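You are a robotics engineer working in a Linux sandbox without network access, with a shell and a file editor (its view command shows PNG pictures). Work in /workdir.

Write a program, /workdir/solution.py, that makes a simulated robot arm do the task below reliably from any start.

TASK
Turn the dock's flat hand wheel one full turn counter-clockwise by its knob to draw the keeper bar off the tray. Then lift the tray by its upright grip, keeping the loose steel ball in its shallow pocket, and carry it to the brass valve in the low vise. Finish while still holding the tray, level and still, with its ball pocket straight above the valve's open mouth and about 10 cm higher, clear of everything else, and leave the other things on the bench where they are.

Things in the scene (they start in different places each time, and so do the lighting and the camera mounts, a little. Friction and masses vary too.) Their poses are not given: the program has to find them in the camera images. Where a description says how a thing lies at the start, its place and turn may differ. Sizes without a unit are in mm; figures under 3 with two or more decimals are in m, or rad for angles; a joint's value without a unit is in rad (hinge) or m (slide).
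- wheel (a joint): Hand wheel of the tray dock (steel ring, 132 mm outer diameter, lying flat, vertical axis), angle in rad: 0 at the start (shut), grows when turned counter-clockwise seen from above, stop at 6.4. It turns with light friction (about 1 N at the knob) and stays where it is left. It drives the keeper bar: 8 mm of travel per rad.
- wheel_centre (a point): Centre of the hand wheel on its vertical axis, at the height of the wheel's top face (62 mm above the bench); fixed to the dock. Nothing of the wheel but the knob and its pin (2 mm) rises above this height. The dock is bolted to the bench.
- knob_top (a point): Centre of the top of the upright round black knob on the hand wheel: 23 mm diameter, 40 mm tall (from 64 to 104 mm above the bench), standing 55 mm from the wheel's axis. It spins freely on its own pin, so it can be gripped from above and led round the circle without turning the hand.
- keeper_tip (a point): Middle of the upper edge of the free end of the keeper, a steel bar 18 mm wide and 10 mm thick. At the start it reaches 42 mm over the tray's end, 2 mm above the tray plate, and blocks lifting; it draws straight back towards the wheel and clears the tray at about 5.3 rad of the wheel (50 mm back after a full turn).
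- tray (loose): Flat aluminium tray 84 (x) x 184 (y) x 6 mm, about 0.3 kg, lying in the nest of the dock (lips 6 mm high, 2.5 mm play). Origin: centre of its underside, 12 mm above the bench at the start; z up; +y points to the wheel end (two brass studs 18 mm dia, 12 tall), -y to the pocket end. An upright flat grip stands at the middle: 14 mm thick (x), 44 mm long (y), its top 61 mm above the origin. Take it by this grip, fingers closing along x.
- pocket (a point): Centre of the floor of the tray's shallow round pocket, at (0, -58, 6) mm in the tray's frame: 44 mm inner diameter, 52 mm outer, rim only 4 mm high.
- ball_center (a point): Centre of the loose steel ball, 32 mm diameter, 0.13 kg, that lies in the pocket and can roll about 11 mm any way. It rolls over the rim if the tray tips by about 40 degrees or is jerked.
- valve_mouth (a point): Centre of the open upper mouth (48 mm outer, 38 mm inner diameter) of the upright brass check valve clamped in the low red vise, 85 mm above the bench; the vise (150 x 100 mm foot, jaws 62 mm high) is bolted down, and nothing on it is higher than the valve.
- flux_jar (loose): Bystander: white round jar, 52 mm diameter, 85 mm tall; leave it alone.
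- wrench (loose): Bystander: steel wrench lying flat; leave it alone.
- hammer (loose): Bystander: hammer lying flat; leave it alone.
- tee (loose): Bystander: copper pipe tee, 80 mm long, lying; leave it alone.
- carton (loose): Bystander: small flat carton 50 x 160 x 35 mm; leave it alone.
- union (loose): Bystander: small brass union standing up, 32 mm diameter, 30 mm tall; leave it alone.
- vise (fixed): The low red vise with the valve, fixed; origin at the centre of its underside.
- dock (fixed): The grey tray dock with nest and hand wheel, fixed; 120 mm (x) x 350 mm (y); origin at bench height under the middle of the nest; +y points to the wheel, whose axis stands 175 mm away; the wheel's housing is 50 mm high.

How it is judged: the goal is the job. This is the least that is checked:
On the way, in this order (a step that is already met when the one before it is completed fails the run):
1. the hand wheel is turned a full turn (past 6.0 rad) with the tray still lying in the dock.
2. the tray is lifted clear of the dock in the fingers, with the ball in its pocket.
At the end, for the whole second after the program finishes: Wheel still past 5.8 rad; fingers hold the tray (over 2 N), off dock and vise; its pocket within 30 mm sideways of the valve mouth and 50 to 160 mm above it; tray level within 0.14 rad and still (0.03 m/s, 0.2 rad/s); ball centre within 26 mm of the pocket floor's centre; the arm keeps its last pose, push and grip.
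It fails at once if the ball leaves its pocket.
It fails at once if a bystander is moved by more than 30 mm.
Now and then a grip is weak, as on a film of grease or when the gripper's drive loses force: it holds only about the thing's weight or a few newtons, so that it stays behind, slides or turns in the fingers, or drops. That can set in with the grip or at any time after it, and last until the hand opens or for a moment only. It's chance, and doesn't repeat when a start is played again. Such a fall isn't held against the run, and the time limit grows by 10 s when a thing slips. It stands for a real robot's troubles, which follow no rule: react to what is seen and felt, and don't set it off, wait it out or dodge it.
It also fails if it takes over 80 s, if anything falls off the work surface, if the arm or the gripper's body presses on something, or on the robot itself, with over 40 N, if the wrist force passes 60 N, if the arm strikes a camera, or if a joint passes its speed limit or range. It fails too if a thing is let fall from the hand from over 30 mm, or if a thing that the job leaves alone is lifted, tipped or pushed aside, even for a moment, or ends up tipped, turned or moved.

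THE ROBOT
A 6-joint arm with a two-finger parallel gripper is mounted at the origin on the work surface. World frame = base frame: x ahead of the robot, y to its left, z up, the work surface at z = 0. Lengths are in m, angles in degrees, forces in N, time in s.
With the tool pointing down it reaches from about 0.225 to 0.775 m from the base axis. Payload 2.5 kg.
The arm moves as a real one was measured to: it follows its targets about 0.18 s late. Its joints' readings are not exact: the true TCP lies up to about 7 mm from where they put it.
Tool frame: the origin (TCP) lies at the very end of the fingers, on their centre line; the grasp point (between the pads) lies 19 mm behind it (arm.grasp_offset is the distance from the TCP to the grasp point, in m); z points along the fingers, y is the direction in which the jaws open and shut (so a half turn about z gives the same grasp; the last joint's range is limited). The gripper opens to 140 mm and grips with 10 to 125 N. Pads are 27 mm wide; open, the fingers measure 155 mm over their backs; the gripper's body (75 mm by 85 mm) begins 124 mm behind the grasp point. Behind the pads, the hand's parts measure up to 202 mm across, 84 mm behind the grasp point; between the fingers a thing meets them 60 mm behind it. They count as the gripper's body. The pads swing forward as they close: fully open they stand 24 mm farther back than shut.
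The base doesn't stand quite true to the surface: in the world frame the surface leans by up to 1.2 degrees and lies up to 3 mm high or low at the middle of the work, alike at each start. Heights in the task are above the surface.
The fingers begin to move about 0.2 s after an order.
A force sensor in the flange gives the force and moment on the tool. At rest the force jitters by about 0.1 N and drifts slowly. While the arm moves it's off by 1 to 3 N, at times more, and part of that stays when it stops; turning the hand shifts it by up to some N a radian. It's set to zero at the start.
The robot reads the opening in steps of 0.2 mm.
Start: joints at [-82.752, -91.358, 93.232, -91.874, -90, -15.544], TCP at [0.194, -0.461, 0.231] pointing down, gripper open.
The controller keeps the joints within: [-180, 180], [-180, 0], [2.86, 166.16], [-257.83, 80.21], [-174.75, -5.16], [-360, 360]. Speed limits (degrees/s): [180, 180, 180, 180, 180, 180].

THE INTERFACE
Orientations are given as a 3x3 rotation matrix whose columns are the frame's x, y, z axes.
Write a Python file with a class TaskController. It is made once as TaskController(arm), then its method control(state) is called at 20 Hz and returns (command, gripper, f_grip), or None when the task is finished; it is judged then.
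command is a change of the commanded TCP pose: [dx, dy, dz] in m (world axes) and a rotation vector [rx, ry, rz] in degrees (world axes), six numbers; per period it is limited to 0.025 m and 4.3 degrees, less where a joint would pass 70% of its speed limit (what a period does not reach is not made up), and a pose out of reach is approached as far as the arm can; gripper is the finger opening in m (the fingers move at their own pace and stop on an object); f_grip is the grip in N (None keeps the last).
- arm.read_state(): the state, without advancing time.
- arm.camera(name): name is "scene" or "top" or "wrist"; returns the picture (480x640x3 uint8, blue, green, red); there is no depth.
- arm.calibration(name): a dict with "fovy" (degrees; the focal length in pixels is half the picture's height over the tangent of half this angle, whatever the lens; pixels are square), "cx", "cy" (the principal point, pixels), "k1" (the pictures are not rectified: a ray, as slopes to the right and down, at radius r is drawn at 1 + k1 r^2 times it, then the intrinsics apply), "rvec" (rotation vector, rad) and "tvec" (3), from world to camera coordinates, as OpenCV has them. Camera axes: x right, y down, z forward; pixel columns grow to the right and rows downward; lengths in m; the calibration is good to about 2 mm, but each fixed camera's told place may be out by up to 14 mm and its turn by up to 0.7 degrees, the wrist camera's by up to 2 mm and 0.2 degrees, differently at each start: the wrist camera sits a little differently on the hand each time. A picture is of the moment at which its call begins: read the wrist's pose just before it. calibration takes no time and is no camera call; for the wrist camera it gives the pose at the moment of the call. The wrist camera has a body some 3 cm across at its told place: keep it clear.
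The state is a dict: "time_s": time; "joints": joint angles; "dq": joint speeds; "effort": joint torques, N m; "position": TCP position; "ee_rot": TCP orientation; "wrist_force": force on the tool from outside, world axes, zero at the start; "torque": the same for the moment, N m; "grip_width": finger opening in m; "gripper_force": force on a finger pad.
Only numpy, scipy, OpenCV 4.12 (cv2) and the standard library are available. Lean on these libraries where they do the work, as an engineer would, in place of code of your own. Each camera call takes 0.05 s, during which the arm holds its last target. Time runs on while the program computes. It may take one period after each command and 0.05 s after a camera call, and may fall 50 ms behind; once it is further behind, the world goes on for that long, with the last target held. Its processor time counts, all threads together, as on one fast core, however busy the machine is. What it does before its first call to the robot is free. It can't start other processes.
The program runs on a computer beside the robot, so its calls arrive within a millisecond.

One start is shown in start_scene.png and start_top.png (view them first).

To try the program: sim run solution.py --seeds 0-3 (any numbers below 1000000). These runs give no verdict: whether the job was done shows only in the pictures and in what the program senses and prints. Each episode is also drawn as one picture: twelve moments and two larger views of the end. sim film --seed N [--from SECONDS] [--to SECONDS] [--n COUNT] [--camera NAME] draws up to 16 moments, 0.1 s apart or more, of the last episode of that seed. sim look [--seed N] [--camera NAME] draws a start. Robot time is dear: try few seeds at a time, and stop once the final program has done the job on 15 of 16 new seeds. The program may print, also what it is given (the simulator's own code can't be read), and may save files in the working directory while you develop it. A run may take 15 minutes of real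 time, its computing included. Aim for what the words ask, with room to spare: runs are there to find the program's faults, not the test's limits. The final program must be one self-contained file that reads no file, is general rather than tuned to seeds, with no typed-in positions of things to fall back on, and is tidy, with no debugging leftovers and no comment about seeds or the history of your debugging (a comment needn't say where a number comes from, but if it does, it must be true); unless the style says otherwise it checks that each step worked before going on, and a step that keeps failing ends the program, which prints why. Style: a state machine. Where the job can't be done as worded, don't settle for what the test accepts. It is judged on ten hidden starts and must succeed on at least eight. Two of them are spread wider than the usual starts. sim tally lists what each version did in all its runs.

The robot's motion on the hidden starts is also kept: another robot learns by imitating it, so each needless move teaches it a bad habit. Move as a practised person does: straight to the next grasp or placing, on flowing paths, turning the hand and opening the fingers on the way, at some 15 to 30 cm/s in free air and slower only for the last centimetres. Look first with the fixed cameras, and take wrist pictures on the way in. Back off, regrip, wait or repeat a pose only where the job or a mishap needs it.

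View /workdir/start_scene.png

View /workdir/start_top.png

```bash
cd /workdir; ls -la; sim --help; nproc; python3 -c "import cv2,scipy;print(cv2.__version__,scipy.__version__)"
```

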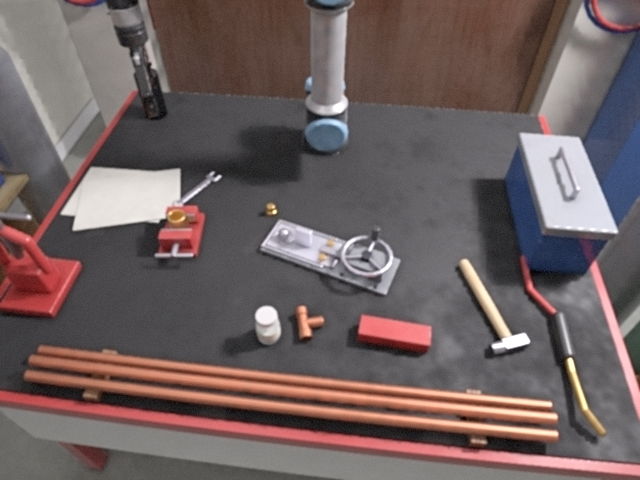

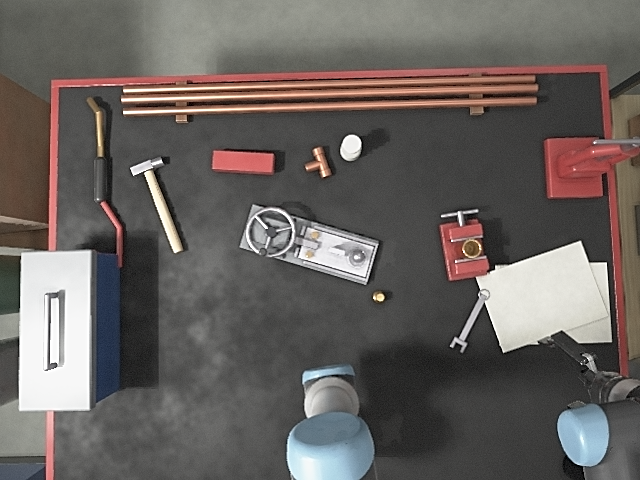

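```text
total 856
drwxr-xr-x  3 agent agent   4096 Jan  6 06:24 .
drwxr-xr-x 23 root  root    4096 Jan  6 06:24 ..
drwxr-xr-x  2 agent agent   4096 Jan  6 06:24 pics
-rw-r--r--  1 agent agent 433432 Jan  1  1970 start_scene.png
-rw-r--r--  1 agent agent 429394 Jan  1  1970 start_top.png
usage: sim [-h] {run,look,film,tally} ...

positional arguments:
  {run,look,film,tally}

options:
  -h, --help            show this help message and exit
4
4.12.0 1.16.1
```

```bash
cd /workdir; for c in run look film tally; do sim $c --help; done; ls pics; sim look --seed 1; sim look --seed 2 --camera top
```

```text
usage: sim run [-h] [--seeds SEEDS] [--film] program

positional arguments:
  program

options:
  -h, --help     show this help message and exit
  --seeds SEEDS
  --film
usage: sim look [-h] [--seed SEED] [--camera CAMERA]

options:
  -h, --help       show this help message and exit
  --seed SEED
  --camera CAMERA
usage: sim film [-h] [--seed SEED] [--from START] [--to STOP] [--n N]
                [--camera CAMERA]

options:
  -h, --help       show this help message and exit
  --seed SEED
  --from START
  --to STOP
  --n N
  --camera CAMERA
usage: sim tally [-h] [program]

positional arguments:
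  program

options:
  -h, --help  show this help message and exit
picture: /workdir/pics/look_1.png
picture: /workdir/pics/look_2.png
```

```bash
cd /workdir; mkdir -p data; cat > grab.py <<'E'
import numpy as np, cv2, pickle, time, os
class TaskController:
    def __init__(s, arm): s.arm=arm
    def control(s, st):
        d={'state':st}
        for n in ('top','scene','wrist'):
            d[n]=(s.arm.camera(n), s.arm.calibration(n))
        k=len([f for f in os.listdir('data') if f.startswith('g')])
        pickle.dump(d,open('data/g%d.pkl'%k,'wb'))
        print(k,st); print({n:d[n][1] for n in ('top','scene','wrist')})
        return None
E
sim run grab.py --seeds 0-1; ls data pics
```

View /workdir/pics/look_1.png

```text
seed 0: ran (1.45 s)
  peaks (forces smoothed over 0.04 s; joint_speed as a share of its limit): {'wrist_N': 0.02, 'joint_speed': 0.0}
  printed:
    1 {'time_s': 0.0, 'joints': array([-82.75344027, -91.35880798,  93.23375507, -91.8730949 ,
           -90.00021046, -15.54755355]), 'dq': array([ 0.07935903, -0.04107334, -0.10722891, -0.03295976, -0.08146364,
           -0.01442768]), 'effort': array([-2.98297496e-01, -2.19953131e+01, -2.37203948e+01, -2.70817906e+00,
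           -5.38845233e-03,  2.03106094e-02]), 'position': array([ 0.19368988, -0.4609507 ,  0.23118574]), 'ee_rot': array([[ 3.87420870e-01, -9.21902961e-01, -7.72154814e-06],
           [-9.21902961e-01, -3.87420870e-01,  3.16052495e-05],
           [-3.21284620e-05, -5.12601517e-06, -9.99999999e-01]]), 'wrist_force': array([0., 0., 0.]), 'torque': array([-8.80442627e-05, -1.23881090e-03,  7.49369599e-04]), 'gripper_force': 0.0, 'grip_width': 0.140056}
    {'top': {'fovy': 54.361391140528816, 'cx': 319.03611655725194, 'cy': 238.24281687372854, 'k1': -0.014142886433264607, 'rvec': array([ 2.16402735, -2.19366799,  0.05716201]), 'tvec': array([0.03841787, 0.50733695, 1.1957855 ])}, 'scene': {'fovy': 53.820976395452796, 'cx': 313.65857846638164, 'cy': 239.43564577862588, 'k1': -0.044488776182171445, 'rvec': array([ 1.71207011,  1.89546148, -0.68077617]), 'tvec': array([-0.00695762, -0.3061698 ,  1.57313328])}, 'wrist': {'fovy': 49.79825580371467, 'cx': 313.68613150556797, 'cy': 238.55610715053467, 'k1': -0.06870562345732838, 'rvec': array([-0.60764293,  3.00888943,  0.37272835]), 'tvec': array([-0.01785039,  0.45443895,  0.58323221])}}
seed 1: ran (1.45 s)
  peaks (forces smoothed over 0.04 s; joint_speed as a share of its limit): {'wrist_N': 0.02, 'joint_speed': 0.0}
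  printed:
    0 {'time_s': 0.0, 'joints': array([-82.75206517, -91.35743288,  93.23169242, -91.87447   ,
           -89.99952291, -15.54342825]), 'dq': array([ 0.00583376,  0.01075684, -0.09154723,  0.00686607,  0.12313422,
            0.07834432]), 'effort': array([ -0.28731699, -22.06171211, -23.69533351,  -2.7006593 ,
             0.05056574,   0.04720984]), 'position': array([ 0.1937079 , -0.46096808,  0.23119428]), 'ee_rot': array([[ 3.87376618e-01, -9.21921556e-01,  8.72368298e-06],
           [-9.21921556e-01, -3.87376618e-01, -2.59331915e-06],
           [ 5.77018764e-06, -7.03796019e-06, -1.00000000e+00]]), 'wrist_force': array([0., 0., 0.]), 'torque': array([0.01435852, 0.0095718 , 0.00541045]), 'gripper_force': 0.0, 'grip_width': 0.140056}
    {'top': {'fovy': 54.361391140528816, 'cx': 319.03611655725194, 'cy': 238.24281687372854, 'k1': -0.014142886433264607, 'rvec': array([ 2.14650417, -2.19179309,  0.05879887]), 'tvec': array([0.06562578, 0.49307224, 1.2067677 ])}, 'scene': {'fovy': 53.820976395452796, 'cx': 313.65857846638164, 'cy': 239.43564577862588, 'k1': -0.044488776182171445, 'rvec': array([ 1.7326608 ,  1.85428921, -0.67933722]), 'tvec': array([-0.02850974, -0.3214588 ,  1.54528889])}, 'wrist': {'fovy': 49.79825580371467, 'cx': 313.68613150556797, 'cy': 238.55610715053467, 'k1': -0.06870562345732838, 'rvec': array([-0.60764293,  3.00888943,  0.37272835]), 'tvec': array([-0.01784955,  0.45443874,  0.58323336])}}
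2 run
data:
g0.pkl
g1.pkl

pics:
look_1.png
look_2.png
```

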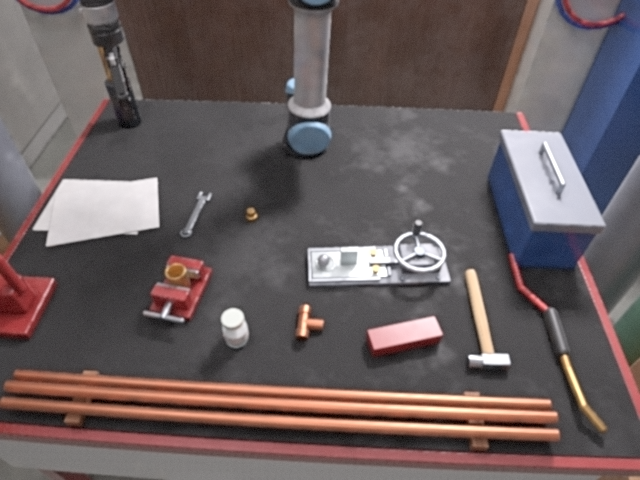

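```bash
cd /workdir; rm data/*; cat > grab.py <<'E'
import numpy as np, cv2, pickle
class TaskController:
    def __init__(s, arm): s.arm=arm
    def control(s, st):
        d={'state':st}
        for n in ('top','scene','wrist'):
            d[n]=(s.arm.camera(n), s.arm.calibration(n))
        k='%06d'%(int(abs(d['top'][1]['tvec'][0])*1e8)%1000000)
        pickle.dump(d,open('data/g%s.pkl'%k,'wb'))
        print('KEY',k)
        return None
E
sim run grab.py --seeds 0-11 | grep -E "^seed|KEY" | paste - - | tee keys.txt
python3 - <<'E'
import os,re,pickle,cv2,numpy as np
for l in open('keys.txt'):
    s=re.search(r'seed (\d+)',l)[1];k=l.split()[-1]
    os.rename(f'data/g{k}.pkl',f'data/s{s}.pkl')
D=[pickle.load(open(f'data/s{s}.pkl','rb')) for s in range(12)]
cv2.imwrite('pics/tops.png',np.vstack([np.hstack([d['top'][0][60:400] for d in D[i:i+3]]) for i in range(0,12,3)]))
cv2.imwrite('pics/w.png',D[0]['wrist'][0])
d=D[0];st=d['state'];c=d['wrist'][1]
R=cv2.Rodrigues(c['rvec'])[0];C=-R.T@c['tvec']
print(st['ee_rot'].T@(C-st['position']), st['ee_rot'].T@R.T)
for n in('top','scene'):
  for d in D[:4]:
    c=d[n][1];R=cv2.Rodrigues(c['rvec'])[0];print(n,-R.T@c['tvec'],R[2])
E
```

View /workdir/pics/tops.png

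View /workdir/pics/w.png

```text
seed 0: ran (1.45 s)	    KEY 841786
seed 1: ran (1.45 s)	    KEY 562578
seed 2: ran (1.45 s)	    KEY 610322
seed 3: ran (1.45 s)	    KEY 076529
seed 4: ran (1.45 s)	    KEY 156704
seed 5: ran (1.45 s)	    KEY 471447
seed 6: ran (1.45 s)	    KEY 843366
seed 7: ran (1.45 s)	    KEY 868897
seed 8: ran (1.45 s)	    KEY 808620
seed 9: ran (1.45 s)	    KEY 783740
seed 10: ran (1.45 s)	    KEY 976918
seed 11: ran (1.45 s)	    KEY 611146
[ 0.08309679  0.01704082 -0.22346197] [[ 7.94853430e-04 -9.69745737e-01 -2.44115904e-01]
 [ 9.99999423e-01  5.94347552e-04  8.95013244e-04]
 [-7.22845588e-04 -2.44116474e-01  9.69745649e-01]]
top [0.42475928 0.0127423  1.2280826 ] [ 0.06844512  0.01546906 -0.99753495]
top [0.39736191 0.02606925 1.24303627] [ 0.07903278  0.02383762 -0.99658697]
top [0.41580722 0.03894162 1.25751283] [ 0.07780802 -0.0047581  -0.99695701]
top [0.42790588 0.02265795 1.25644152] [ 0.04402843  0.02352531 -0.99875325]
scene [1.26075329 0.09251102 0.98512919] [-0.65599014 -0.037391   -0.75384272]
scene [1.2669987  0.07426111 0.93875764] [-0.66629168 -0.01689355 -0.74549984]
scene [1.27749377 0.10550848 0.9631926 ] [-0.65717069 -0.05559616 -0.7516886 ]
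scene [1.27932101 0.09184349 0.96480192] [-0.65521944 -0.05106251 -0.75371089]
```

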